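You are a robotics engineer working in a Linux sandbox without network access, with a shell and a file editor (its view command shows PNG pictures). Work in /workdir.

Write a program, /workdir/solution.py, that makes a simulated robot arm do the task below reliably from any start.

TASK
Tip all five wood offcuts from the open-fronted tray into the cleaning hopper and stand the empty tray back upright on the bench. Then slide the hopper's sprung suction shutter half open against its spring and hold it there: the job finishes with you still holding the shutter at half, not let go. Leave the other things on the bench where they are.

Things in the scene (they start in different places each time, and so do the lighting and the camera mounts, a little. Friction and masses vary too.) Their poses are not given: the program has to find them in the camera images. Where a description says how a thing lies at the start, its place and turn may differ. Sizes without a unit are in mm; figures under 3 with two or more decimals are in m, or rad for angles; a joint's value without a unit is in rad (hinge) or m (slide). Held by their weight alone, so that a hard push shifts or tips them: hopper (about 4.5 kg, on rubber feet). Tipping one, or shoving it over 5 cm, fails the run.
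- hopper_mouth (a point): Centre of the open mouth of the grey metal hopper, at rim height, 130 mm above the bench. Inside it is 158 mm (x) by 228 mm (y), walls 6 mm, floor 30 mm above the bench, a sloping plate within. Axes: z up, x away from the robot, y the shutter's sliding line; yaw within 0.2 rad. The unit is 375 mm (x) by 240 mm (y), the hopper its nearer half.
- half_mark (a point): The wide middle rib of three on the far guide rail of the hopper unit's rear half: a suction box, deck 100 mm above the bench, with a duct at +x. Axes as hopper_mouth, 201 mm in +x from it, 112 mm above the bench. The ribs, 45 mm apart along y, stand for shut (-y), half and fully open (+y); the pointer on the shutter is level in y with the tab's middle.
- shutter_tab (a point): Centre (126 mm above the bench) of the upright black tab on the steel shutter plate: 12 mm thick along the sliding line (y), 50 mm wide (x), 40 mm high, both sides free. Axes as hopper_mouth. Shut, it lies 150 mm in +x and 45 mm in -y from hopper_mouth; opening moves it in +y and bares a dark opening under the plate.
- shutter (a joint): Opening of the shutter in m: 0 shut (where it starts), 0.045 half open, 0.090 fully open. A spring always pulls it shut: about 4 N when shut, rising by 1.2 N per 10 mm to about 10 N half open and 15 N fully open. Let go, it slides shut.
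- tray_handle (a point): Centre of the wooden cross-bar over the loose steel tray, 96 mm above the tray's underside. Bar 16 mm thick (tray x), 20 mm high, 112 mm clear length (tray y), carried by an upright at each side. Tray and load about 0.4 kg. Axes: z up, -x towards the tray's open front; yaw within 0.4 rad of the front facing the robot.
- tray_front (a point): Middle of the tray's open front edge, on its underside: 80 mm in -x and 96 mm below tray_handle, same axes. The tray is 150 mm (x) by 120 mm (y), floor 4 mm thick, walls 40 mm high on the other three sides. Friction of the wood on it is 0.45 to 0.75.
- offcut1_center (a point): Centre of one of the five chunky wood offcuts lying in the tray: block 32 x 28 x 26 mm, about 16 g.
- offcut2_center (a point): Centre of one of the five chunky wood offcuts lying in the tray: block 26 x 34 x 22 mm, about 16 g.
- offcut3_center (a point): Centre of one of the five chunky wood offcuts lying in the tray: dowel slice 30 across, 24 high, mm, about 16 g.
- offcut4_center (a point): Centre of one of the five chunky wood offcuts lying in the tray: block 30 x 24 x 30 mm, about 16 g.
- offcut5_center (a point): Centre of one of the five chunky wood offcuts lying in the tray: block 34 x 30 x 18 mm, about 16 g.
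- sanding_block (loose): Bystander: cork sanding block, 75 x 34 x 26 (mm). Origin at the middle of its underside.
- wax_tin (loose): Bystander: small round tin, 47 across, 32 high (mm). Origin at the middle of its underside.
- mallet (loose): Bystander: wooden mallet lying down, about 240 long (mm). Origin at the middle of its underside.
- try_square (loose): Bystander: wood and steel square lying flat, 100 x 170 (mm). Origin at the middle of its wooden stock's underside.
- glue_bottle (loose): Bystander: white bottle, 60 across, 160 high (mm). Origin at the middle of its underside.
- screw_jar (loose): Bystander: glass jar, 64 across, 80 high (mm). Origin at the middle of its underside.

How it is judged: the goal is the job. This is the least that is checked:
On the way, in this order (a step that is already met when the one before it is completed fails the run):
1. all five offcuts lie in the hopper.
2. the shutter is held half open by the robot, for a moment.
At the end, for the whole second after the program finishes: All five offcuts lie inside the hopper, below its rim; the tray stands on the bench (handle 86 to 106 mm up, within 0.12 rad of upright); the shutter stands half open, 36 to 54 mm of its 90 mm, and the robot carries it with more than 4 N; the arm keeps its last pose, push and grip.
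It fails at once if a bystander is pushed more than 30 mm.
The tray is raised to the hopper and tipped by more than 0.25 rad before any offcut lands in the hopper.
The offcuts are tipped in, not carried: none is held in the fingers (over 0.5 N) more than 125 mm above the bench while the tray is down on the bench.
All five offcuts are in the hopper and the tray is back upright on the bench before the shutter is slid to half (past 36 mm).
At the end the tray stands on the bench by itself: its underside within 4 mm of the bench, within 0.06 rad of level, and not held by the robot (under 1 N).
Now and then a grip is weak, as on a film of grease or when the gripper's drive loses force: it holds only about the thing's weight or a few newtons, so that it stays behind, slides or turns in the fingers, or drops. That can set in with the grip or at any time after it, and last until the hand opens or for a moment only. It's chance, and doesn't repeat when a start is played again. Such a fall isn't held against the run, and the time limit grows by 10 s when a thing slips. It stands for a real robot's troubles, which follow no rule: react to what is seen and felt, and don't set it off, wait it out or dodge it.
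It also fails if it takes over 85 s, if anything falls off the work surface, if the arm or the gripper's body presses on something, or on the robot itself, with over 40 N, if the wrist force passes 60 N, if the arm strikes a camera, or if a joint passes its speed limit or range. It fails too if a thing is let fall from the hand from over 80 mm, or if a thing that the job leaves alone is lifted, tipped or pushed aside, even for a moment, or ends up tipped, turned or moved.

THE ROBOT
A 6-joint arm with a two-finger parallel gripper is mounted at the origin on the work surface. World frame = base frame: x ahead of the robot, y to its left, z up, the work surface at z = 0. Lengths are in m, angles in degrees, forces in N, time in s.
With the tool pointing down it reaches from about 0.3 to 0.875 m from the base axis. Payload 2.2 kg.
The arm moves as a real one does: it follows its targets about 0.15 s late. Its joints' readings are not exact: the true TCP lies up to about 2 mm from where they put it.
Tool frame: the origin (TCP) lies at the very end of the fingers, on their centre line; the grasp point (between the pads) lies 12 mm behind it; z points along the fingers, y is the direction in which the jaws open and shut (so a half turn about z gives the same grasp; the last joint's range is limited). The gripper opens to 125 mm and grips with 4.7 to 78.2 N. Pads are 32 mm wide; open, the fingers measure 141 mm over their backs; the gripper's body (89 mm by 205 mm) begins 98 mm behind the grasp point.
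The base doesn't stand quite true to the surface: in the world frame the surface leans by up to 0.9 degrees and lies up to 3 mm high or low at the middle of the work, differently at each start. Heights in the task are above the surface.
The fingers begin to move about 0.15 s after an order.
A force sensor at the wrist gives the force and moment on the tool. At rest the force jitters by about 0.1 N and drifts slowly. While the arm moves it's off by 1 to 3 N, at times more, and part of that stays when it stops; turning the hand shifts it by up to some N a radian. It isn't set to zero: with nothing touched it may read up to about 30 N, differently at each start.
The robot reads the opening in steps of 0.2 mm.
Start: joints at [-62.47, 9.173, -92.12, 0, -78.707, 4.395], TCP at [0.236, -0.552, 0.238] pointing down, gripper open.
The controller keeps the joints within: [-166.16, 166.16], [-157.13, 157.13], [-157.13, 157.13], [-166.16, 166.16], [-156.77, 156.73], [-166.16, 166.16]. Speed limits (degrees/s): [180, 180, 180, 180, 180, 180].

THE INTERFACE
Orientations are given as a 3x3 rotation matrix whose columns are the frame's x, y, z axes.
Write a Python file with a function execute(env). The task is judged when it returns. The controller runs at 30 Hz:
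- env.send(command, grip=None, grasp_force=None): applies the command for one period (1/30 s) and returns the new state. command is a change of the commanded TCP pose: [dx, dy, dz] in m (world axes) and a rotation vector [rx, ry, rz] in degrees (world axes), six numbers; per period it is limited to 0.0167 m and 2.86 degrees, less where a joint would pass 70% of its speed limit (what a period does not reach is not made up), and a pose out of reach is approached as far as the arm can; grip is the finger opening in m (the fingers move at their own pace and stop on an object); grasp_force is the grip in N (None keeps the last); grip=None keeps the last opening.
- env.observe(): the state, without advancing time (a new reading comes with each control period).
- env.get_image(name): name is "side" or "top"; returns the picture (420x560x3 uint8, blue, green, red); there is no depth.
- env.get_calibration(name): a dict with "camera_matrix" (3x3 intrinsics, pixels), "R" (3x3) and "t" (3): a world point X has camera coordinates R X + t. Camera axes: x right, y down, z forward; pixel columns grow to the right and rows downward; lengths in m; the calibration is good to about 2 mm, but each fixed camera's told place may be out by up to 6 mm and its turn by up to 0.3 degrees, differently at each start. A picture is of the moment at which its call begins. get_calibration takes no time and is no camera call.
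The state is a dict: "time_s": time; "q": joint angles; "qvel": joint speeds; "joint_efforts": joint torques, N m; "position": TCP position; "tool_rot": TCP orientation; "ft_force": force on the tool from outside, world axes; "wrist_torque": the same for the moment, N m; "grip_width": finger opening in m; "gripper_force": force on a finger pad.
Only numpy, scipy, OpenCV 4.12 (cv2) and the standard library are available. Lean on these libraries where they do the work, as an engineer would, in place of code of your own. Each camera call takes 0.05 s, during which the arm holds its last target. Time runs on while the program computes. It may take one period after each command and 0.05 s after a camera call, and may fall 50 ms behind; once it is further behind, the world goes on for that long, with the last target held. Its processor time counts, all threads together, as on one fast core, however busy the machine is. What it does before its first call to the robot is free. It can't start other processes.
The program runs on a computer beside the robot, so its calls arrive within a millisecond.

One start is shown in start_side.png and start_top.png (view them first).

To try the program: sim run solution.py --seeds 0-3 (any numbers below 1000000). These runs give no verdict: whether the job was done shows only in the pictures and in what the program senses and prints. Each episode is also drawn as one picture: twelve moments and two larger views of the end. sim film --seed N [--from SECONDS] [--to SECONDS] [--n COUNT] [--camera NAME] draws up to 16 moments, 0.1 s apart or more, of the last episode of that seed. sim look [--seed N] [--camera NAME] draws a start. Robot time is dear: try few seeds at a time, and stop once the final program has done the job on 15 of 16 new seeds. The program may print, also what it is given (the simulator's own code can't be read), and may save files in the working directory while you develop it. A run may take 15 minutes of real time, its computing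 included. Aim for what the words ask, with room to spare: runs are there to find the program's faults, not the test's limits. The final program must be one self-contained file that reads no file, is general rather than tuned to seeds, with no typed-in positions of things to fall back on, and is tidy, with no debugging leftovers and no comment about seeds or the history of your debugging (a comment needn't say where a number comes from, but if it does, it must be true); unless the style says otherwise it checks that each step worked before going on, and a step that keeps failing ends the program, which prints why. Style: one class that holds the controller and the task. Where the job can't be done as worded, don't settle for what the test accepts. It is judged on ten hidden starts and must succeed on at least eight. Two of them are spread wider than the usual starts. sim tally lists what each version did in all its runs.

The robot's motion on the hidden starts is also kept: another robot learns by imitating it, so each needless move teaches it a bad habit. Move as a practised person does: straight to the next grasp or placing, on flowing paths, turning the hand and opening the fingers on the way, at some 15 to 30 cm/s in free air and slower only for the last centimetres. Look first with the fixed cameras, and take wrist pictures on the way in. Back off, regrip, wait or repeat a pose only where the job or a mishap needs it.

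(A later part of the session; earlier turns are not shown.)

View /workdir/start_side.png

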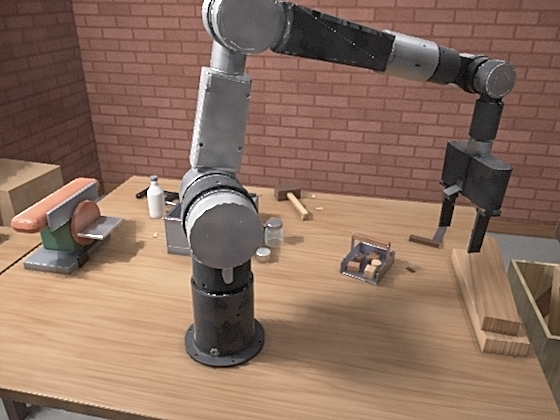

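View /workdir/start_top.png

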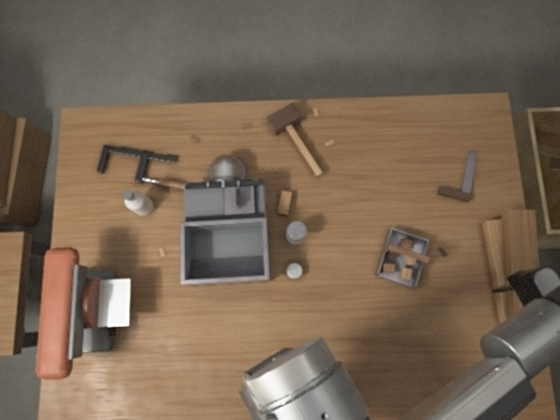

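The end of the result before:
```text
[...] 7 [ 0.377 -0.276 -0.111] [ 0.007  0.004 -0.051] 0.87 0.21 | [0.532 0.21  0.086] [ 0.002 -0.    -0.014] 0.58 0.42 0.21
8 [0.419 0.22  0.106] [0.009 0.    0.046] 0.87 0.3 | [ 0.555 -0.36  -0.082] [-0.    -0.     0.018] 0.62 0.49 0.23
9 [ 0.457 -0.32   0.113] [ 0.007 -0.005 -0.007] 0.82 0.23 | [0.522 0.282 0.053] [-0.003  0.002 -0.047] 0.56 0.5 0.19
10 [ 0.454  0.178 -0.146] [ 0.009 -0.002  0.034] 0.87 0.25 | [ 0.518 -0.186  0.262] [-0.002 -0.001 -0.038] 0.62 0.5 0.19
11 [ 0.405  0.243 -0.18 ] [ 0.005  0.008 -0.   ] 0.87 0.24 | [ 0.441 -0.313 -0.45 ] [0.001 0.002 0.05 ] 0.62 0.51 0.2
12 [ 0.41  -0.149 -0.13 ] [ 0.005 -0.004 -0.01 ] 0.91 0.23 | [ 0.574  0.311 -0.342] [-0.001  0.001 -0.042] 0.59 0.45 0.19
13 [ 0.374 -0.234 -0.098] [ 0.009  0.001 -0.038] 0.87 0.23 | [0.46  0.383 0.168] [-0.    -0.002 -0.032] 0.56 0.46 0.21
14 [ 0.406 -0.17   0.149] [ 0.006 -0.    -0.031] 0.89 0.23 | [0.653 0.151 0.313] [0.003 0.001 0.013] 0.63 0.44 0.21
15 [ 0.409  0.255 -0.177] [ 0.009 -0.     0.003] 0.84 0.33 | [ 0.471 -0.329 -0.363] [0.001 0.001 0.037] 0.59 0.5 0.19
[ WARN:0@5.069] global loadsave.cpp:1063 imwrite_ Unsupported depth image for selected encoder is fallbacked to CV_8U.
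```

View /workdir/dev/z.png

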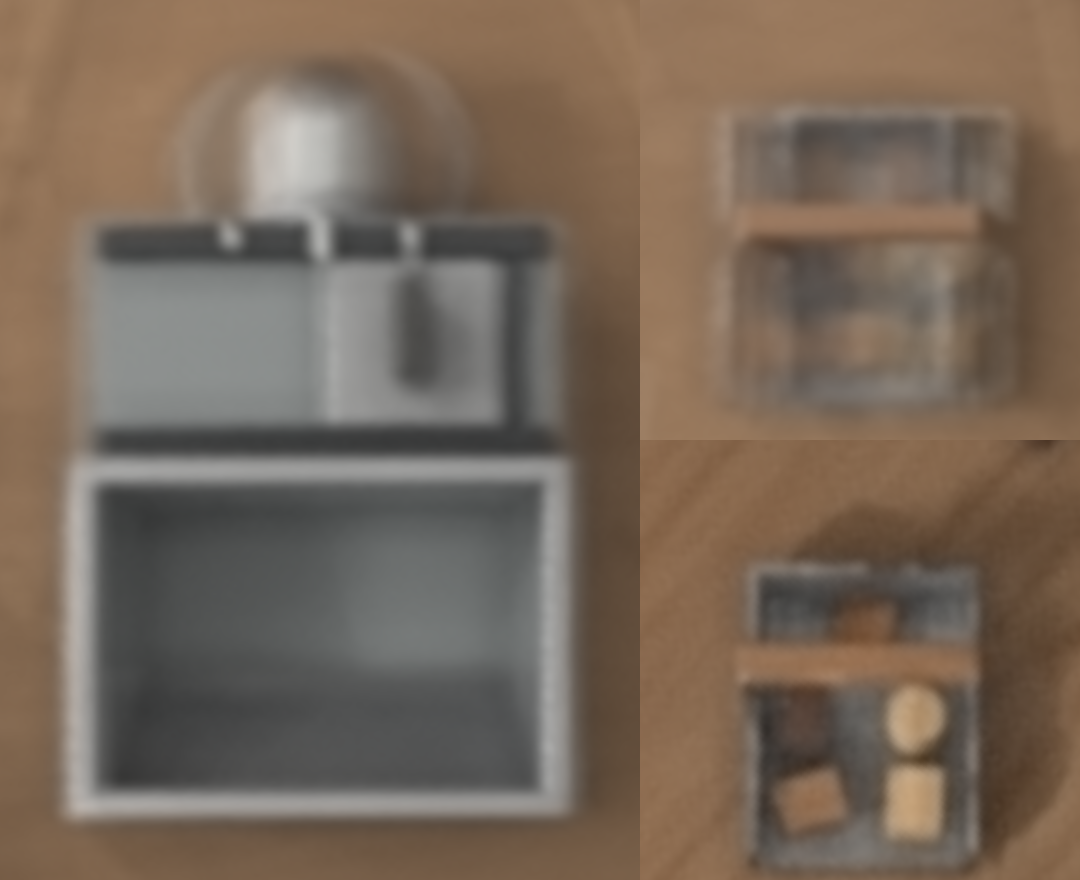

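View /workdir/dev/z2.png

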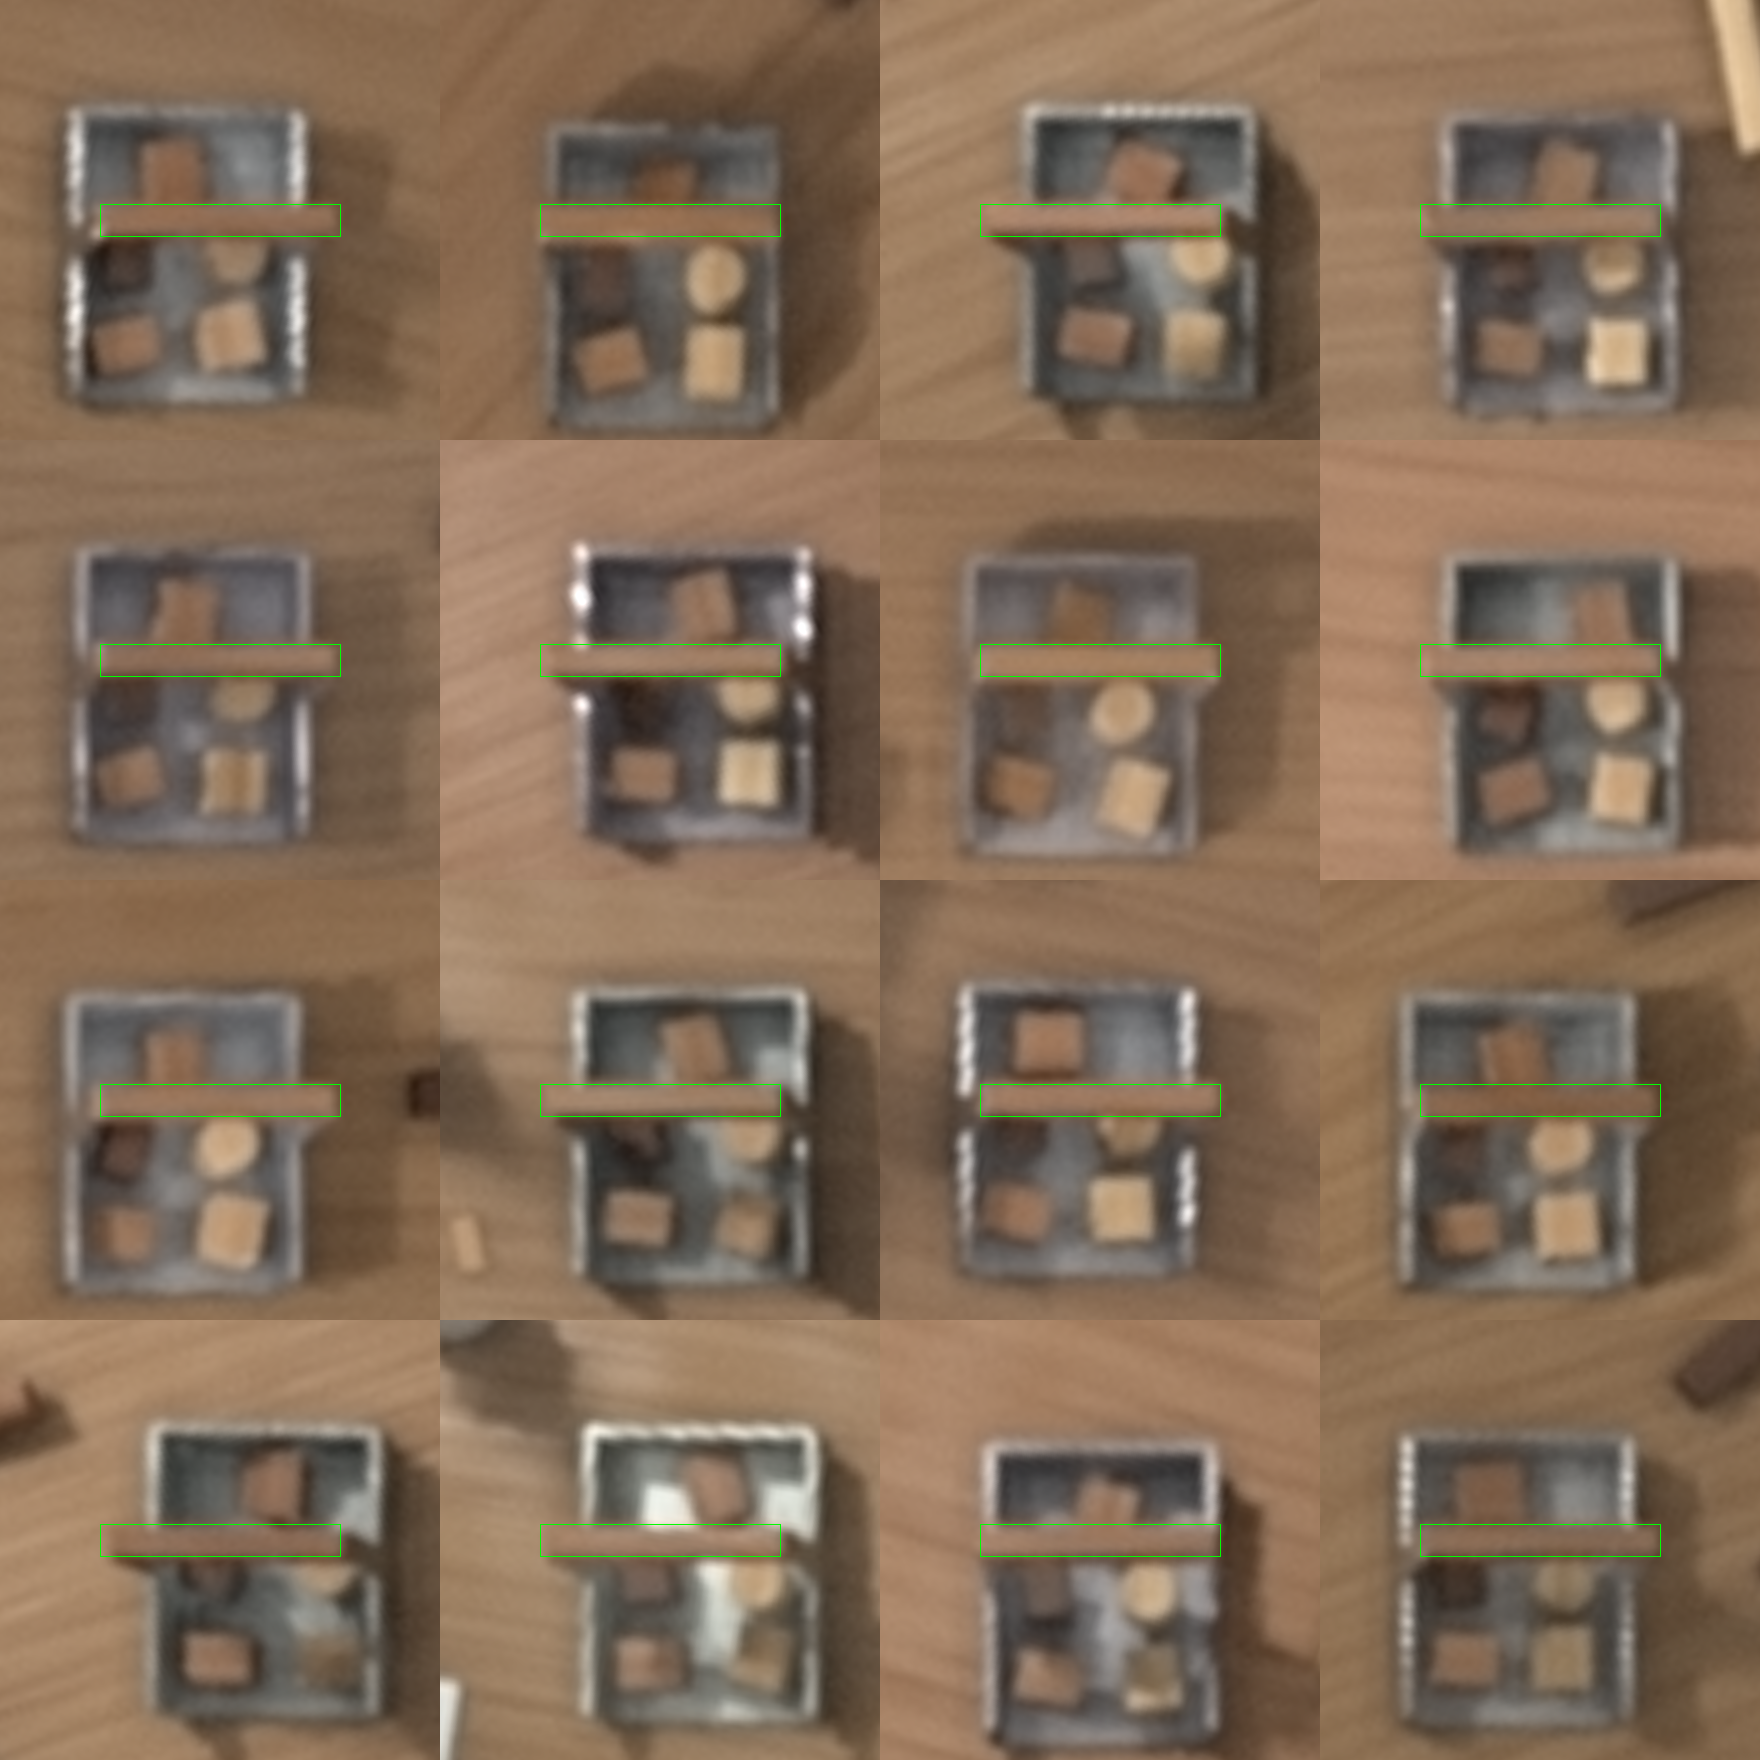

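```bash
cd /workdir; (sed '/^if __name__/,$d' dev/vis.py; cat <<'E'
import pickle,os
from scipy.spatial.transform import Rotation as Rot
DT=1/30
def prof(t,T,r):
    r=min(r,T/2); t=np.clip(t,0,T)
    f=lambda u:(u-r/np.pi*np.sin(np.pi*u/r))/2
    s=f(t) if t<r else (T-r-f(T-t) if t>T-r else t-r/2)
    return s/(T-r)
class C:
    def __init__(s,env):
        s.env=env; s.st=env.observe(); s.p=s.st['position'].copy(); s.R=s.st['tool_rot'].copy(); s.log=[]; s.tag=''; s.im=[]
    def step(s,p,R,grip=None,f=None):
        s.st=s.env.send(np.r_[p-s.p,np.degrees(Rot.from_matrix(R@s.R.T).as_rotvec())],grip,f); s.p,s.R=p,R
        s.log.append(dict(s.st,cp=p,cR=R,tag=s.tag))
    def hold(s,T,grip=None,f=None):
        for _ in range(int(T/DT)): s.step(s.p,s.R,grip,f)
    def run(s,v,moves,pose,grip=None):
        T=max(a+b for a,b,_ in moves)
        for t in np.arange(DT,T+DT,DT):
            w=v+sum(np.array(d)*prof(t-a,b,0.5) for a,b,d in moves); s.step(*pose(w),grip)
        return w
    def snap(s): s.im.append((s.tag,s.env.get_image('top'),s.env.get_image('side')))
def execute(env):
    c=C(env); v=View(env.get_image('top'),env.get_calibration('top')); h=hopper(v)[0]; t=tray(v,h)[0]
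    print(h,t); c.tag='rest'; c.hold(0.3)
    side=1 if h[1]>t[1] else -1
    D=np.diag([1,-1,-1.]); G=rot_z(side*np.pi/2)@D
    c.p=c.st['position'].copy(); c.R=c.st['tool_rot'].copy()
    def tool(w): return w[:3],rot_z(w[3])@D
    w=np.r_[c.p,np.arctan2(c.R[1,0],c.R[0,0])]
    g=np.r_[t[:2],0.080,t[2]+side*np.pi/2]; d=g-w
    c.tag='reach'; T=max(np.hypot(*d[:2])/.28,abs(d[3])/1.2)+.5
    w=c.run(w,[(0,T,d*[1,1,0,1]),(T-.8,1.6,d*[0,0,1,0])],tool,0.06)
    c.tag='settle'; c.hold(.4); c.tag='close'; c.hold(1.0,0,45); c.snap()
    off=np.array([.08,0,.08])
    def tr(w):
        R=rot_z(w[3])@Rot.from_rotvec([0,-w[4],0]).as_matrix(); return w[:3]+R@off,R@G
    w0=w=np.r_[place(t,[-.08,0,0]),t[2],0]
    g=np.r_[place(h,[0,-side*.04,.16]),h[2]-side*np.pi/2,0]; d=g-w; T=np.hypot(*d[:2])/.25+.5
    c.tag='lift'; w=c.run(w,[(0,1.2,d*[0,0,1,0,0]),(.9,T,d*[1,1,0,1,0])],tr); c.hold(.3);c.snap()
    c.tag='tip'; w=c.run(w,[(0,2.2,[0,0,-.012,0,.92])],tr); c.hold(.6); c.snap()
    d=w0-w; c.tag='back'
    w=c.run(w,[(0,1.5,[0,0,.012,0,-.92]),(.8,T,d*[1,1,0,1,0]),(T+.5,1.4,[0,0,-.15,0,0])],tr)
    c.tag='down'; c.hold(.3); f0=c.st['ft_force'][2]
    for i in range(40):
        w[2]-=.0005; c.step(*tr(w))
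        if c.st['ft_force'][2]-f0>5: break
    c.hold(.3); c.tag='open'; c.hold(.7,.05)
    w=np.r_[c.p,t[2]+side*np.pi/2]; g=np.r_[place(h,[.15,-.045,.19]),h[2]]; d=g-w; T=np.hypot(*d[:2])/.28+.5
    c.tag='totab'; w=c.run(w,[(0,.9,d*[0,0,1,0]),(.5,T,d*[1,1,0,1]),(T+.3,1.,[0,0,-.068,0])],tool); c.hold(.3); c.snap()
    c.tag='push'; w=c.run(w,[(0,2,np.r_[rot_z(h[2])@[0,.045,0],0])],tool); c.hold(.3)
    c.tag='pinch'; c.hold(1.2,0,40); c.snap()
    pickle.dump(dict(log=c.log,im=c.im,h=h,t=t,cal=(env.get_calibration('top'),env.get_calibration('side'))),open(f'/workdir/dev/e_{h[0]:.3f}_{h[1]:.2f}.pkl','wb'))
E
) > dev/exp.py; sim run dev/exp.py --seeds 0,3; ls dev pics
```

```text
seed 0: ran (27.97 s, 0.12 s of it while the program computed)
  peaks (forces smoothed over 0.04 s; joint_speed as a share of its limit): {'wrist_N': 11.8, 'joint_speed': 0.64}
  printed:
    [ 0.38741153  0.266588   -0.20451017] [ 0.57524962 -0.25795138  0.2567203 ]
seed 3: ran (26.55 s, 0.17 s of it while the program computed)
  peaks (forces smoothed over 0.04 s; joint_speed as a share of its limit): {'wrist_N': 10.36, 'joint_speed': 0.67}
  printed:
    [ 0.47846536 -0.22255751  0.03001127] [ 0.60298211  0.13576577 -0.08129797]
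seed 0 drawn, picture: /workdir/pics/film_18_0.png
seed 3 drawn, picture: /workdir/pics/film_18_3.png
2 run
dev:
e_0.387_0.27.pkl
e_0.478_-0.22.pkl
exp.py
feat.py
grab.py
m_side.png
m_top.png
mont.py
s0.pkl
s1.pkl
s10.pkl
s11.pkl
s12.pkl
s13.pkl
s14.pkl
s15.pkl
s2.pkl
s3.pkl
s4.pkl
s5.pkl
s6.pkl
s7.pkl
s8.pkl
s9.pkl
vis.py
z.png
z2.png
zoom.py

pics:
film_18_0.png
film_18_3.png
look_1.png
look_2.png
```

View /workdir/pics/film_18_0.png

```bash
cd /workdir; python3 -c "import matplotlib" ; cat > dev/pl.py <<'E'
import pickle,sys,numpy as np,cv2
from scipy.spatial.transform import Rotation as Rot
np.set_printoptions(linewidth=220,suppress=True)
d=pickle.load(open(sys.argv[1],'rb'));n=int(sys.argv[2])
for l in d['log'][::n]:
    print('%5.2f %-6s'%(l['time_s'],l['tag']),(l['position']*1e3).round(0),((l['position']-l['cp'])*1e3).round(1),'r%.1f'%np.degrees(Rot.from_matrix(l['tool_rot']@l['cR'].T).magnitude()),l['q'].round(0),l['ft_force'].round(1),l['wrist_torque'].round(2),'%.1f %.1f'%(l['grip_width']*1e3,l['gripper_force']))
cv2.imwrite('dev/z.png',np.vstack([np.hstack([i[j] for i in d['im']]) for j in (1,2)]))
E
python3 dev/pl.py dev/e_0.387_0.27.pkl 6
```

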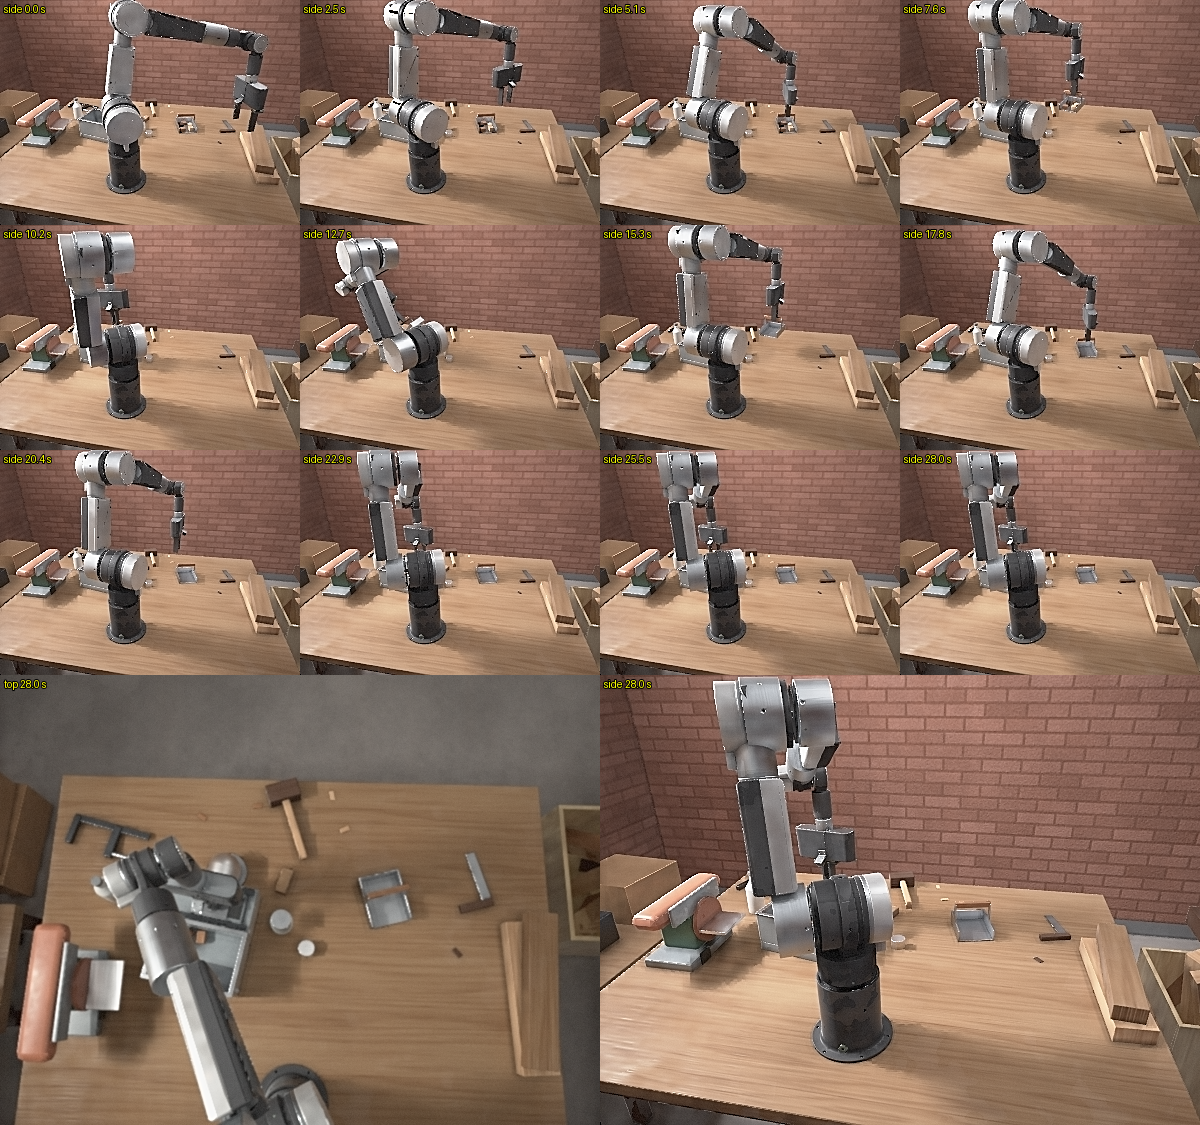

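```text
 0.21 rest   [ 234. -547.  233.] [-0.  0. -0.] r0.0 [-62.   9. -93.   0. -79.   4.] [  3.6   7.3 -12.1] [ 0.22 -0.    0.06] 125.1 0.0
 0.41 rest   [ 234. -547.  233.] [-0.1  0.  -0. ] r0.0 [-62.   9. -93.   0. -79.   4.] [  3.4   7.1 -12.3] [ 0.21 -0.    0.07] 125.1 0.0
 0.61 reach  [ 234. -547.  234.] [-1.2 -1.7  0.9] r0.6 [-62.   9. -93.   0. -78.   4.] [  2.9   7.9 -12.9] [0.29 0.04 0.07] 125.1 0.0
 0.81 reach  [ 239. -547.  238.] [ -8.8 -12.    4.7] r4.6 [-62.   8. -93.  -0. -78.   3.] [  1.8   6.5 -12.5] [0.21 0.07 0.05] 86.3 0.0
 1.01 reach  [ 256. -533.  238.] [-17.2 -19.5   4.8] r8.7 [-60.   8. -94.  -0. -78.  -4.] [  2.6   7.6 -13. ] [0.21 0.1  0.06] 60.5 0.0
 1.21 reach  [ 282. -511.  238.] [-18.3 -20.7   5.1] r9.5 [-57.   6. -95.   0. -78. -13.] [  1.9   8.7 -13. ] [0.21 0.1  0.06] 60.1 0.0
 1.41 reach  [ 309. -488.  238.] [-18.3 -20.8   5.3] r9.6 [-53.   6. -96.   0. -78. -24.] [ -1.2   7.9 -13.3] [0.18 0.12 0.06] 60.1 0.0
 1.61 reach  [ 337. -465.  238.] [-18.2 -20.9   5.3] r9.6 [-50.   5. -97.   0. -78. -34.] [ -2.2   7.6 -11.4] [0.12 0.16 0.05] 60.1 0.0
 1.81 reach  [ 364. -443.  238.] [-18.  -21.3   5.3] r9.6 [-46.   5. -97.   0. -78. -44.] [ -3.9   5.3 -13.5] [0.07 0.18 0.04] 60.1 0.0
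 2.01 reach  [ 391. -419.  238.] [-18.4 -20.9   4.9] r9.6 [-43.   5. -97.   0. -78. -55.] [ -3.3   2.4 -12.3] [0.02 0.17 0.05] 60.1 0.0
 2.21 reach  [ 418. -396.  238.] [-18.6 -20.9   4.7] r9.6 [-39.   6. -96.   0. -78. -65.] [ -6.5   1.  -12.3] [-0.04  0.17  0.04] 60.1 0.0
 2.41 reach  [ 446. -373.  237.] [-18.7 -20.9   4.6] r9.6 [-36.   6. -95.   1. -78. -75.] [ -3.6  -0.3 -12.8] [-0.09  0.13  0.05] 60.1 0.0
 2.61 reach  [ 473. -350.  237.] [-18.7 -21.    4.5] r9.6 [-32.   7. -94.   1. -78. -86.] [ -4.6  -2.4 -13. ] [-0.14  0.09  0.05] 60.1 0.0
 2.81 reach  [ 500. -327.  237.] [-18.8 -21.1   5.6] r9.6 [-29.   9. -93.   1. -79. -96.] [ -3.1  -3.5 -12.9] [-0.17  0.04  0.04] 60.1 0.0
 3.01 reach  [ 527. -303.  233.] [-19.2 -20.9  14.6] r9.5 [ -26.   11.  -91.    1.  -79. -107.] [ -4.6  -6.5 -11.3] [-0.17  0.04  0.06] 60.1 0.0
 3.21 reach  [ 554. -281.  216.] [-14.6 -16.9  22.7] r7.4 [ -23.   13.  -90.    1.  -77. -117.] [ -1.3  -6.4 -12. ] [-0.18 -0.11  0.06] 60.1 0.0
 3.41 reach  [ 572. -266.  190.] [-3.3 -8.2 24.7] r2.5 [ -21.   15.  -90.    1.  -75. -124.] [ -0.3  -6.2 -11.5] [-0.16 -0.17  0.06] 60.1 0.0
 3.61 reach  [ 576. -263.  162.] [ 0.7 -5.3 24.7] r0.7 [ -21.   17.  -91.    1.  -72. -125.] [ -0.   -5.6 -14. ] [-0.2  -0.12  0.06] 60.1 0.0
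 3.81 reach  [ 577. -264.  134.] [ 1.3 -5.6 24.8] r0.6 [ -21.   18.  -93.    1.  -69. -126.] [  0.6  -6.4 -12.8] [-0.19 -0.11  0.07] 60.1 0.0
 4.01 reach  [ 576. -264.  107.] [ 1.1 -5.6 19.9] r0.6 [ -21.   20.  -94.    1.  -67. -126.] [  0.   -5.4 -13. ] [-0.2  -0.11  0.07] 60.1 0.0
 4.21 reach  [ 576. -263.   90.] [ 1.  -5.   9.6] r0.7 [ -21.   21.  -95.    1.  -65. -126.] [  0.5  -6.4 -12.8] [-0.19 -0.11  0.07] 60.1 0.0
 4.41 settle [ 577. -263.   87.] [ 2.  -5.3  6.6] r0.6 [ -21.   21.  -95.    1.  -64. -126.] [  0.   -5.9 -12.5] [-0.19 -0.11  0.06] 60.1 0.0
 4.61 settle [ 577. -263.   86.] [ 1.9 -5.3  6.2] r0.6 [ -21.   21.  -95.    1.  -64. -126.] [ -0.   -6.2 -12.5] [-0.22 -0.1   0.05] 60.1 0.0
 4.81 close  [ 577. -263.   86.] [ 1.7 -5.1  5.8] r0.6 [ -21.   21.  -95.    1.  -64. -126.] [ -0.1  -6.4 -12.6] [-0.19 -0.11  0.06] 60.1 0.0
 5.01 close  [ 577. -263.   86.] [ 1.6 -5.1  5.7] r0.6 [ -21.   21.  -95.    1.  -64. -126.] [  0.1  -6.2 -12.6] [-0.19 -0.11  0.06] 21.1 0.0
 5.21 close  [ 577. -263.   86.] [ 1.8 -5.1  5.6] r0.6 [ -21.   21.  -95.    1.  -64. -126.] [  0.4  -6.  -12.9] [-0.17 -0.15  0.06] 15.8 45.0
 5.41 close  [ 577. -263.   86.] [ 1.7 -5.   5.6] r0.6 [ -21.   21.  -95.    1.  -64. -126.] [  0.3  -6.  -12.8] [-0.18 -0.14  0.06] 15.8 45.0
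 5.61 close  [ 577. -263.   86.] [ 1.7 -5.   5.6] r0.6 [ -21.   21.  -95.    1.  -64. -126.] [  0.4  -6.1 -12.7] [-0.2  -0.14  0.07] 15.8 45.0
 5.91 lift   [ 577. -263.   86.] [ 1.7 -5.   3.9] r0.6 [ -21.   21.  -95.    1.  -64. -126.] [  0.3  -6.  -12.9] [-0.18 -0.14  0.07] 15.8 45.0
 6.11 lift   [ 573. -261.   88.] [ -2.4  -3.3 -14.6] r1.0 [ -21.   21.  -95.    1.  -65. -126.] [ -1.1  -5.4 -18.9] [-0.16  0.1   0.06] 15.8 45.0
 6.31 lift   [ 577. -263.  120.] [  1.3  -4.7 -24.3] r0.7 [ -21.   19.  -93.    1.  -68. -126.] [ -0.9  -7.4 -17.2] [-0.24 -0.2   0.06] 15.8 45.0
 6.51 lift   [ 577. -263.  165.] [  2.1  -4.8 -25.4] r0.6 [ -21.   17.  -91.    1.  -72. -126.] [ -2.2  -6.9 -17.5] [-0.23 -0.11  0.06] 15.8 45.0
 6.71 lift   [ 578. -263.  210.] [  2.5  -4.9 -17.9] r0.6 [ -21.   15.  -88.    1.  -77. -126.] [  1.5  -6.2 -14.9] [-0.22 -0.11  0.05] 15.8 45.0
 6.91 lift   [ 578. -263.  239.] [  3.9 -10.9  -0.6] r1.7 [ -21.   14.  -86.    1.  -80. -125.] [ -0.4  -6.4 -14.6] [-0.36 -0.15  0.06] 15.8 45.0
 7.11 lift   [ 575. -251.  246.] [  7.5 -23.6   6. ] r5.6 [ -20.   13.  -87.    1.  -80. -120.] [  0.1  -6.5 -15.5] [-0.41 -0.24  0.06] 15.8 45.0
 7.31 lift   [ 565. -222.  246.] [  9.4 -28.    6.5] r7.5 [ -18.   10.  -90.    1.  -80. -108.] [ -0.8  -5.1 -16.6] [-0.27 -0.1   0.05] 15.8 45.0
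 7.51 lift   [ 552. -189.  247.] [ 11.8 -28.5   7.2] r7.8 [-15.   7. -94.   1. -79. -95.] [ -2.8  -4.3 -17.2] [-0.23 -0.03  0.04] 15.8 45.0
 7.71 lift   [ 537. -156.  247.] [ 13.9 -28.9   7.5] r7.8 [-12.   3. -98.   1. -79. -81.] [ -3.6  -2.4 -16.9] [-0.22  0.02  0.03] 15.8 45.0
 7.91 lift   [ 518. -120.  248.] [ 15.8 -29.6   7.7] r7.8 [  -9.   -1. -102.    1.  -79.  -66.] [ -4.4  -0.2 -15.2] [-0.19  0.06  0.04] 15.8 45.0
 8.11 lift   [498. -84. 248.] [ 17.7 -31.    8.1] r7.8 [  -5.   -5. -106.    0.  -79.  -51.] [ -4.7  -1.4 -15.7] [-0.17  0.13  0.04] 15.8 45.0
 8.31 lift   [475. -45. 248.] [ 19.8 -32.6   8.3] r7.8 [  -0.   -9. -110.    0.  -79.  -35.] [ -4.6  -0.6 -17. ] [-0.13  0.19  0.05] 15.8 45.0
 8.51 lift   [450.  -4. 249.] [ 20.8 -34.4   8.6] r7.8 [   5.  -14. -113.    0.  -80.  -19.] [ -5.1   3.6 -16.8] [-0.09  0.2   0.06] 15.8 45.0
 8.71 lift   [424.  40. 249.] [ 21.4 -36.3   8.7] r7.8 [  12.  -17. -116.   -0.  -80.   -1.] [ -4.1   1.  -15. ] [-0.03  0.21  0.05] 15.8 45.0
 8.91 lift   [397.  87. 249.] [ 20.1 -35.4   8.8] r7.2 [  19.  -21. -119.   -0.  -81.   18.] [ -4.    3.2 -16.4] [0.07 0.26 0.04] 15.8 45.0
 9.11 lift   [375. 127. 249.] [ 10.6 -19.2   8.8] r3.9 [  26.  -22. -120.   -0.  -82.   33.] [ -4.7   6.1 -16.7] [0.29 0.33 0.04] 15.8 45.0
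 9.31 lift   [366. 144. 249.] [ 3.  -5.4  8.7] r1.2 [  28.  -23. -120.   -0.  -82.   39.] [ -3.1   5.7 -17. ] [0.24 0.3  0.04] 15.8 45.0
 9.51 lift   [365. 144. 247.] [ 2.3 -5.1  7.5] r0.8 [  29.  -22. -120.   -0.  -82.   40.] [ -2.4   5.6 -17. ] [0.14 0.17 0.06] 15.8 45.0
 9.81 tip    [365. 144. 246.] [ 1.7 -5.7  5.6] r0.7 [  29.  -22. -120.   -0.  -82.   41.] [ -2.6   5.1 -16.7] [0.11 0.2  0.05] 15.8 45.0
10.01 tip    [363. 144. 245.] [-0.5 -9.5  1.9] r1.9 [  30.  -22. -120.   -1.  -82.   42.] [ -3.6   5.  -18.2] [0.1  0.29 0.04] 15.8 45.0
10.21 tip    [366. 151. 251.] [  0.3 -11.3   1.4] r3.9 [  33.  -19. -117.   -4.  -84.   45.] [ -3.5   5.5 -17.2] [0.36 0.15 0.04] 15.8 45.0
10.41 tip    [368. 161. 256.] [  0.2 -11.2   1.2] r4.3 [  37.  -13. -114.   -7.  -87.   50.] [ -3.6   5.7 -16.9] [0.72 0.07 0.01] 15.8 45.0
10.61 tip    [370. 172. 260.] [  0.3 -11.    1.5] r4.4 [  41.   -8. -110.  -10.  -91.   54.] [ -2.5   3.9 -17.8] [1.05 0.   0.01] 15.8 45.0
10.81 tip    [373. 183. 263.] [  0.5 -10.9   1.8] r4.4 [  45.   -2. -106.  -13.  -95.   57.] [ -3.3   3.5 -17.6] [ 1.33 -0.06 -0.01] 15.8 45.0
11.01 tip    [376. 195. 265.] [  0.9 -10.7   2.2] r4.5 [  48.    5. -101.  -15.  -99.   60.] [ -2.7   4.2 -17.5] [ 1.62 -0.13 -0.02] 15.8 45.0
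11.21 tip    [378. 207. 266.] [  1.  -10.6   2.3] r4.5 [  50.   11.  -97.  -17. -103.   62.] [ -3.4   5.3 -18.7] [ 1.92 -0.17 -0.04] 15.8 45.0
11.41 tip    [381. 219. 265.] [  1.2 -10.5   2.4] r4.5 [  52.   17.  -93.  -19. -107.   63.] [ -2.3   2.7 -19.3] [ 2.18 -0.23 -0.04] 15.8 45.0
11.61 tip    [383. 231. 262.] [ 1.6 -8.5  1.5] r3.6 [  53.   24.  -88.  -20. -111.   64.] [ -3.4   3.4 -18.4] [ 2.43 -0.29 -0.07] 15.8 45.0
11.81 tip    [385. 238. 260.] [ 2.2 -4.2 -0.6] r1.4 [  54.   28.  -85.  -21. -114.   65.] [ -2.9   4.1 -19.6] [ 2.74 -0.39 -0.05] 15.8 45.0
12.01 tip    [384. 238. 264.] [ 2.1 -4.2  4. ] r0.7 [  54.   28.  -85.  -22. -115.   65.] [ -3.    2.9 -18.9] [ 2.56 -0.32 -0.08] 15.8 45.0
12.21 tip    [384. 238. 265.] [ 1.8 -4.7  5. ] r0.6 [  54.   28.  -85.  -22. -115.   65.] [ -3.    3.1 -18.6] [ 2.6  -0.35 -0.07] 15.8 45.0
12.41 tip    [384. 237. 266.] [ 1.7 -4.9  5.6] r0.6 [  54.   28.  -85.  -22. -115.   65.] [ -3.3   3.5 -18.8] [ 2.6  -0.33 -0.08] 15.8 45.0
12.71 back   [384. 237. 266.] [ 1.8 -4.2  5.5] r0.8 [  54.   28.  -85.  -22. -115.   65.] [ -2.9   3.4 -19. ] [ 2.63 -0.35 -0.06] 15.8 45.0
12.91 back   [383. 235. 266.] [3.  2.5 3.9] r3.7 [  54.   27.  -86.  -21. -114.   65.] [ -2.7   4.3 -20.1] [ 2.7  -0.36 -0.06] 15.8 45.0
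13.11 back   [381. 222. 269.] [4.2 8.1 5.3] r6.9 [  52.   20.  -91.  -20. -110.   64.] [ -2.6   5.5 -18.8] [ 2.38 -0.28 -0.05] 15.8 45.0
13.31 back   [376. 201. 272.] [ 4.1  7.8 10.2] r7.4 [  49.    9.  -98.  -17. -103.   62.] [ -2.2   4.3 -18. ] [ 1.87 -0.17 -0.02] 15.8 45.0
13.51 back   [372. 181. 269.] [ 2.3  8.  13.3] r7.5 [  45.   -1. -105.  -14.  -96.   57.] [ -3.    6.1 -17.3] [ 1.41 -0.06 -0.02] 15.8 45.0
13.71 back   [370. 155. 262.] [-7.1 21.6 15.2] r7.8 [  38.  -12. -112.   -9.  -89.   49.] [ -4.6   6.1 -16.8] [ 1.01  0.15 -0.03] 15.8 45.0
13.91 back   [382. 110. 254.] [-18.9  29.9  13.5] r7.8 [  27.  -19. -118.   -4.  -84.   30.] [ -5.    3.1 -16.1] [0.36 0.27 0.03] 15.8 45.0
14.11 back   [406.  57. 249.] [-22.   24.6   8.6] r7.9 [  15.  -19. -118.   -1.  -81.    8.] [ -4.3   3.  -15.1] [0.   0.32 0.04] 15.8 45.0
14.31 back   [432.  13. 248.] [-21.6  23.    7.6] r7.8 [   8.  -16. -115.   -0.  -80.  -11.] [ -4.8   3.1 -15.1] [-0.02  0.17  0.04] 15.8 45.0
14.51 back   [458. -29. 247.] [-21.   21.9   7.4] r7.8 [   2.  -12. -112.   -0.  -80.  -28.] [ -4.3   1.2 -14. ] [-0.06  0.15  0.04] 15.8 45.0
14.71 back   [482. -68. 247.] [-19.9  20.7   7.4] r7.7 [  -3.   -7. -108.    0.  -79.  -44.] [ -4.6  -0.6 -15.6] [-0.12  0.13  0.04] 15.8 45.0
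14.91 back   [ 504. -105.  247.] [-18.4  19.7   7.2] r7.7 [  -7.   -3. -104.    0.  -79.  -59.] [ -5.6  -3.  -17.1] [-0.15  0.07  0.05] 15.8 45.0
15.11 back   [ 524. -140.  247.] [-15.9  18.9   7. ] r7.7 [ -10.    1. -100.    0.  -79.  -74.] [ -4.2  -1.7 -14.8] [-0.19  0.05  0.05] 15.8 45.0
15.31 back   [ 541. -174.  247.] [-13.6  18.5   6.9] r7.7 [-13.   5. -96.   0. -80. -88.] [ -4.3  -3.9 -16.9] [-0.21 -0.03  0.05] 15.8 45.0
15.51 back   [ 555. -207.  247.] [-11.4  18.4   6.6] r7.7 [ -16.    8.  -92.    0.  -80. -102.] [ -1.7  -5.4 -15.7] [-0.22 -0.07  0.05] 15.8 45.0
15.71 back   [ 566. -239.  246.] [-7.8 12.2  6.4] r5.8 [ -19.   12.  -89.    0.  -81. -115.] [  0.4  -6.6 -14.7] [-0.32 -0.16  0.06] 15.8 45.0
15.91 back   [ 571. -258.  245.] [-4.3 -0.2 12.7] r1.9 [ -20.   13.  -87.    0.  -81. -123.] [  1.3  -6.4 -16.1] [-0.39 -0.25  0.06] 15.8 45.0
16.11 back   [ 576. -263.  233.] [ 0.6 -5.2 27.1] r0.5 [ -21.   14.  -87.    0.  -79. -125.] [  0.9  -6.7 -13.5] [-0.31 -0.23  0.06] 15.8 45.0
16.31 back   [ 576. -262.  200.] [ 0.5 -4.4 28. ] r0.7 [ -21.   15.  -89.    1.  -76. -126.] [  0.1  -7.1 -16. ] [-0.21 -0.1   0.05] 15.8 45.0
16.51 back   [ 577. -263.  167.] [ 1.3 -4.9 28.2] r0.6 [ -21.   17.  -91.    1.  -73. -126.] [  0.4  -5.5 -15.2] [-0.24 -0.13  0.04] 15.8 45.0
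16.71 back   [ 577. -263.  134.] [ 1.5 -5.1 26.4] r0.6 [ -21.   18.  -93.    1.  -69. -126.] [ -0.2  -5.2 -16. ] [-0.23 -0.13  0.06] 15.8 45.0
16.91 back   [ 576. -263.  107.] [ 0.9 -4.9 15. ] r0.7 [ -21.   20.  -94.    1.  -67. -126.] [  0.6  -6.3 -17.2] [-0.24 -0.11  0.06] 15.8 45.0
17.11 down   [ 577. -263.   97.] [ 1.6 -5.2  7. ] r0.6 [ -21.   20.  -94.    1.  -66. -126.] [  0.1  -5.9 -15.7] [-0.22 -0.11  0.05] 15.8 45.0
17.31 down   [ 577. -263.   97.] [ 2.2 -5.4  6.6] r0.6 [ -21.   20.  -94.    1.  -65. -126.] [ -0.2  -6.1 -16. ] [-0.23 -0.11  0.06] 15.8 45.0
17.51 down   [ 577. -263.   96.] [ 1.9 -5.3  7.8] r0.6 [ -21.   20.  -94.    1.  -65. -126.] [  0.1  -6.3 -16.1] [-0.23 -0.12  0.06] 15.8 45.0
17.71 down   [ 577. -263.   93.] [ 1.5 -5.2  7.6] r0.6 [ -21.   21.  -95.    1.  -65. -126.] [ -0.7  -6.3 -16.1] [-0.24 -0.11  0.07] 15.8 45.0
17.91 down   [ 577. -263.   90.] [ 1.6 -5.1  7.7] r0.6 [ -21.   21.  -95.    1.  -65. -126.] [  0.1  -5.8 -16.2] [-0.25 -0.11  0.05] 15.8 45.0
18.11 down   [ 577. -263.   87.] [ 1.6 -5.1  7.7] r0.6 [ -21.   21.  -95.    1.  -65. -126.] [  0.   -6.  -15.9] [-0.23 -0.11  0.06] 15.8 45.0
18.31 down   [ 577. -263.   86.] [ 2.2 -5.4  8.6] r0.6 [ -21.   21.  -95.    1.  -64. -126.] [-1.5 -5.7 -5.6] [0.44 0.29 0.1 ] 15.8 45.0
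18.51 down   [ 578. -264.   86.] [ 2.5 -5.6  8.6] r0.6 [ -21.   21.  -95.    1.  -64. -126.] [-2.3 -5.1 -2.2] [0.57 0.52 0.1 ] 15.8 45.0
18.71 open   [ 578. -264.   85.] [ 2.9 -5.8  8.4] r0.5 [ -21.   21.  -95.    1.  -64. -126.] [ -1.2  -5.6 -10.2] [-0.16  0.07  0.06] 16.7 0.0
18.91 open   [ 577. -263.   83.] [ 1.9 -5.4  5.6] r0.6 [ -21.   21.  -95.    1.  -64. -126.] [  0.2  -6.2 -12.4] [-0.19 -0.1   0.06] 48.5 0.0
19.11 open   [ 577. -263.   83.] [ 2.  -5.4  5.6] r0.6 [ -21.   21.  -95.    1.  -64. -126.] [  0.2  -6.4 -12.3] [-0.19 -0.1   0.06] 50.0 0.0
19.31 totab  [ 577. -263.   83.] [ 2.  -5.4  5.3] r0.6 [ -21.   21.  -95.    1.  -64. -126.] [  0.2  -6.2 -12.5] [-0.19 -0.12  0.06] 50.0 0.0
19.51 totab  [ 575. -262.   84.] [-0.7 -4.2 -9.8] r0.8 [ -21.   21.  -95.    1.  -65. -126.] [  0.2  -6.5 -13.6] [-0.19 -0.12  0.06] 50.0 0.0
19.71 totab  [ 576. -262.  111.] [  0.3  -4.5 -26.5] r0.8 [ -21.   19.  -94.    1.  -67. -126.] [ -0.2  -6.7 -13.4] [-0.2  -0.13  0.06] 50.0 0.0
19.91 totab  [ 577. -263.  159.] [  2.7  -9.1 -20.1] r1.1 [ -21.   17.  -92.    1.  -72. -125.] [ -0.3  -7.  -12. ] [-0.2  -0.11  0.05] 50.0 0.0
20.11 totab  [ 576. -253.  191.] [  5.1 -30.1   0.6] r5.4 [ -20.   15.  -91.    1.  -74. -121.] [  0.5  -8.3 -12. ] [-0.27 -0.03  0.07] 50.0 0.0
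20.31 totab  [ 572. -214.  198.] [  6.4 -44.3   7.9] r9.1 [ -17.   12.  -93.    1.  -75. -108.] [ -1.   -4.9 -13.4] [-0.25 -0.04  0.05] 50.0 0.0
20.51 totab  [ 566. -159.  199.] [  6.6 -45.3   8.7] r9.8 [-12.   9. -97.   1. -74. -89.] [ -4.2  -5.2 -12.9] [-0.19 -0.01  0.06] 50.0 0.0
20.71 totab  [ 560. -103.  199.] [  6.8 -44.7   8.9] r9.9 [  -6.    6. -100.    1.  -74.  -69.] [ -3.2  -3.7 -14.6] [-0.16  0.06  0.05] 50.0 0.0
20.91 totab  [554. -47. 199.] [  7.  -44.4   9. ] r9.9 [  -0.    4. -102.    1.  -73.  -49.] [ -4.2  -2.4 -13.7] [-0.14  0.1   0.04] 50.0 0.0
21.11 totab  [548.   8. 199.] [  7.1 -44.4   9.1] r9.9 [   5.    3. -104.    0.  -73.  -29.] [ -1.9   0.8 -11.1] [-0.08  0.15  0.04] 50.0 0.0
21.31 totab  [542.  64. 199.] [  7.1 -44.3   9.1] r9.9 [  12.    2. -104.    0.  -73.   -8.] [ -5.    2.3 -13.2] [-0.02  0.17  0.05] 50.0 0.0
21.51 totab  [534. 119. 198.] [  5.6 -41.8   8.3] r9.2 [  17.    3. -104.   -0.  -73.   12.] [ -5.    4.3 -13.8] [0.04 0.19 0.04] 50.0 0.0
21.71 totab  [530. 166. 198.] [  4.  -22.9   8.3] r5.0 [  22.    4. -103.   -0.  -73.   28.] [ -3.7   5.6 -12.9] [0.21 0.19 0.03] 50.0 0.0
21.91 totab  [527. 185. 197.] [ 1.9 -7.2 13.4] r1.1 [  24.    4. -102.   -0.  -73.   35.] [ -2.4   6.1 -11.1] [0.18 0.15 0.05] 50.0 0.0
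22.11 totab  [529. 187. 186.] [ 3.5 -5.2 23.6] r0.9 [  24.    5. -103.   -0.  -72.   36.] [ -1.9   5.1 -11.2] [0.12 0.15 0.05] 50.0 0.0
22.31 totab  [527. 186. 160.] [ 1.7 -5.6 22.7] r0.6 [  24.    6. -104.   -0.  -69.   36.] [ -2.1   6.  -12.2] [0.11 0.15 0.05] 50.0 0.0
22.51 totab  [526. 186. 137.] [ 1.  -5.6 13.5] r0.5 [  25.    7. -105.   -0.  -67.   36.] [ -2.8   5.6 -12.5] [0.12 0.16 0.04] 50.0 0.0
22.71 totab  [527. 187. 129.] [ 1.5 -5.2  6.8] r0.6 [  25.    8. -106.   -0.  -66.   36.] [ -2.2   5.6 -12.6] [0.11 0.15 0.04] 50.0 0.0
22.91 totab  [527. 187. 128.] [ 2.  -5.   6.3] r0.7 [  25.    8. -106.   -0.  -66.   36.] [ -2.6   5.8 -12.2] [0.12 0.16 0.05] 50.0 0.0
23.21 push   [527. 187. 128.] [ 1.6 -5.3  5.8] r0.6 [  25.    8. -106.   -0.  -66.   36.] [ -2.5   5.5 -12.4] [0.12 0.16 0.05] 50.0 0.0
23.41 push   [526. 187. 127.] [ 0.7 -7.4  5.2] r0.6 [  25.    8. -106.   -0.  -66.   37.] [ -2.6   5.3 -12.1] [0.11 0.15 0.05] 50.0 0.0
23.61 push   [527. 191. 127.] [ 0.1 -9.2  4.7] r0.6 [  25.    8. -106.   -0.  -66.   37.] [ -2.2   5.3 -12.7] [0.1  0.16 0.04] 50.0 0.0
23.81 push   [529. 197. 127.] [ 1.  -8.9  5.4] r0.7 [  25.    9. -105.   -0.  -66.   37.] [ -2.    5.6 -12.5] [0.11 0.16 0.04] 50.0 0.0
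24.01 push   [530. 203. 127.] [ 0.9 -9.   5.5] r0.6 [  26.    9. -105.   -0.  -66.   38.] [ -2.9   5.5 -12.4] [0.12 0.16 0.05] 50.0 0.0
24.21 push   [531. 209. 128.] [ 0.7 -9.3  5.6] r0.6 [  26.    9. -104.   -1.  -66.   38.] [ -2.5   3.7 -13.1] [-0.3   0.17  0.09] 50.0 1.0
24.41 push   [532. 212. 127.] [  0.1 -11.7   5.4] r0.7 [  27.   10. -104.   -1.  -66.   39.] [ -3.5   0.3 -11.2] [-1.19  0.38  0.11] 50.0 2.7
24.61 push   [533. 218. 127.] [ -0.  -12.1   5.5] r0.7 [  27.   10. -103.   -1.  -66.   39.] [ -3.1  -0.5 -10. ] [-1.39  0.42  0.11] 50.0 3.0
24.81 push   [534. 223. 127.] [  0.  -11.4   5.5] r0.7 [  28.   11. -103.   -1.  -66.   40.] [ -4.4  -0.8 -10. ] [-1.53  0.49  0.12] 50.0 3.3
25.01 push   [535. 227. 127.] [ 0.4 -9.5  5.5] r0.7 [  28.   11. -102.   -1.  -67.   40.] [-4.2 -1.7 -9.4] [-1.63  0.53  0.13] 50.0 3.5
25.21 push   [535. 227. 127.] [ 0.5 -8.7  5.5] r0.7 [  28.   11. -102.   -1.  -67.   40.] [-3.9 -1.5 -9.3] [-1.66  0.53  0.11] 50.0 3.5
25.41 pinch  [535. 228. 128.] [ 0.6 -8.6  5.5] r0.7 [  28.   11. -102.   -1.  -67.   40.] [-4.  -1.4 -9.6] [-1.66  0.54  0.11] 50.0 3.5
25.61 pinch  [535. 227. 128.] [ 0.4 -9.3  5.6] r0.8 [  28.   11. -102.   -1.  -67.   40.] [-4.2 -3.6 -8.6] [-1.96  0.65  0.12] 37.0 4.0
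25.81 pinch  [535. 227. 128.] [ 0.2 -9.3  5.8] r0.8 [  28.   11. -102.   -1.  -67.   40.] [-5.3 -2.3 -7.2] [-1.51  0.76  0.38] 12.0 39.8
26.01 pinch  [535. 227. 128.] [ 0.3 -9.3  5.8] r0.8 [  28.   11. -102.   -1.  -67.   40.] [-5.3 -2.9 -7. ] [-1.65  0.73  0.37] 12.0 39.8
26.21 pinch  [535. 227. 128.] [ 0.2 -9.3  5.7] r0.8 [  28.   11. -102.   -1.  -67.   40.] [-5.2 -2.9 -7.1] [-1.66  0.72  0.38] 12.0 39.8
26.41 pinch  [535. 227. 128.] [ 0.2 -9.3  5.8] r0.8 [  28.   11. -102.   -1.  -67.   40.] [-5.2 -2.9 -7.2] [-1.66  0.72  0.37] 12.0 39.8
Traceback (most recent call last):
  File "<string>", line 1, in <module>
    import matplotlib
ModuleNotFoundError: No module named 'matplotlib'
```

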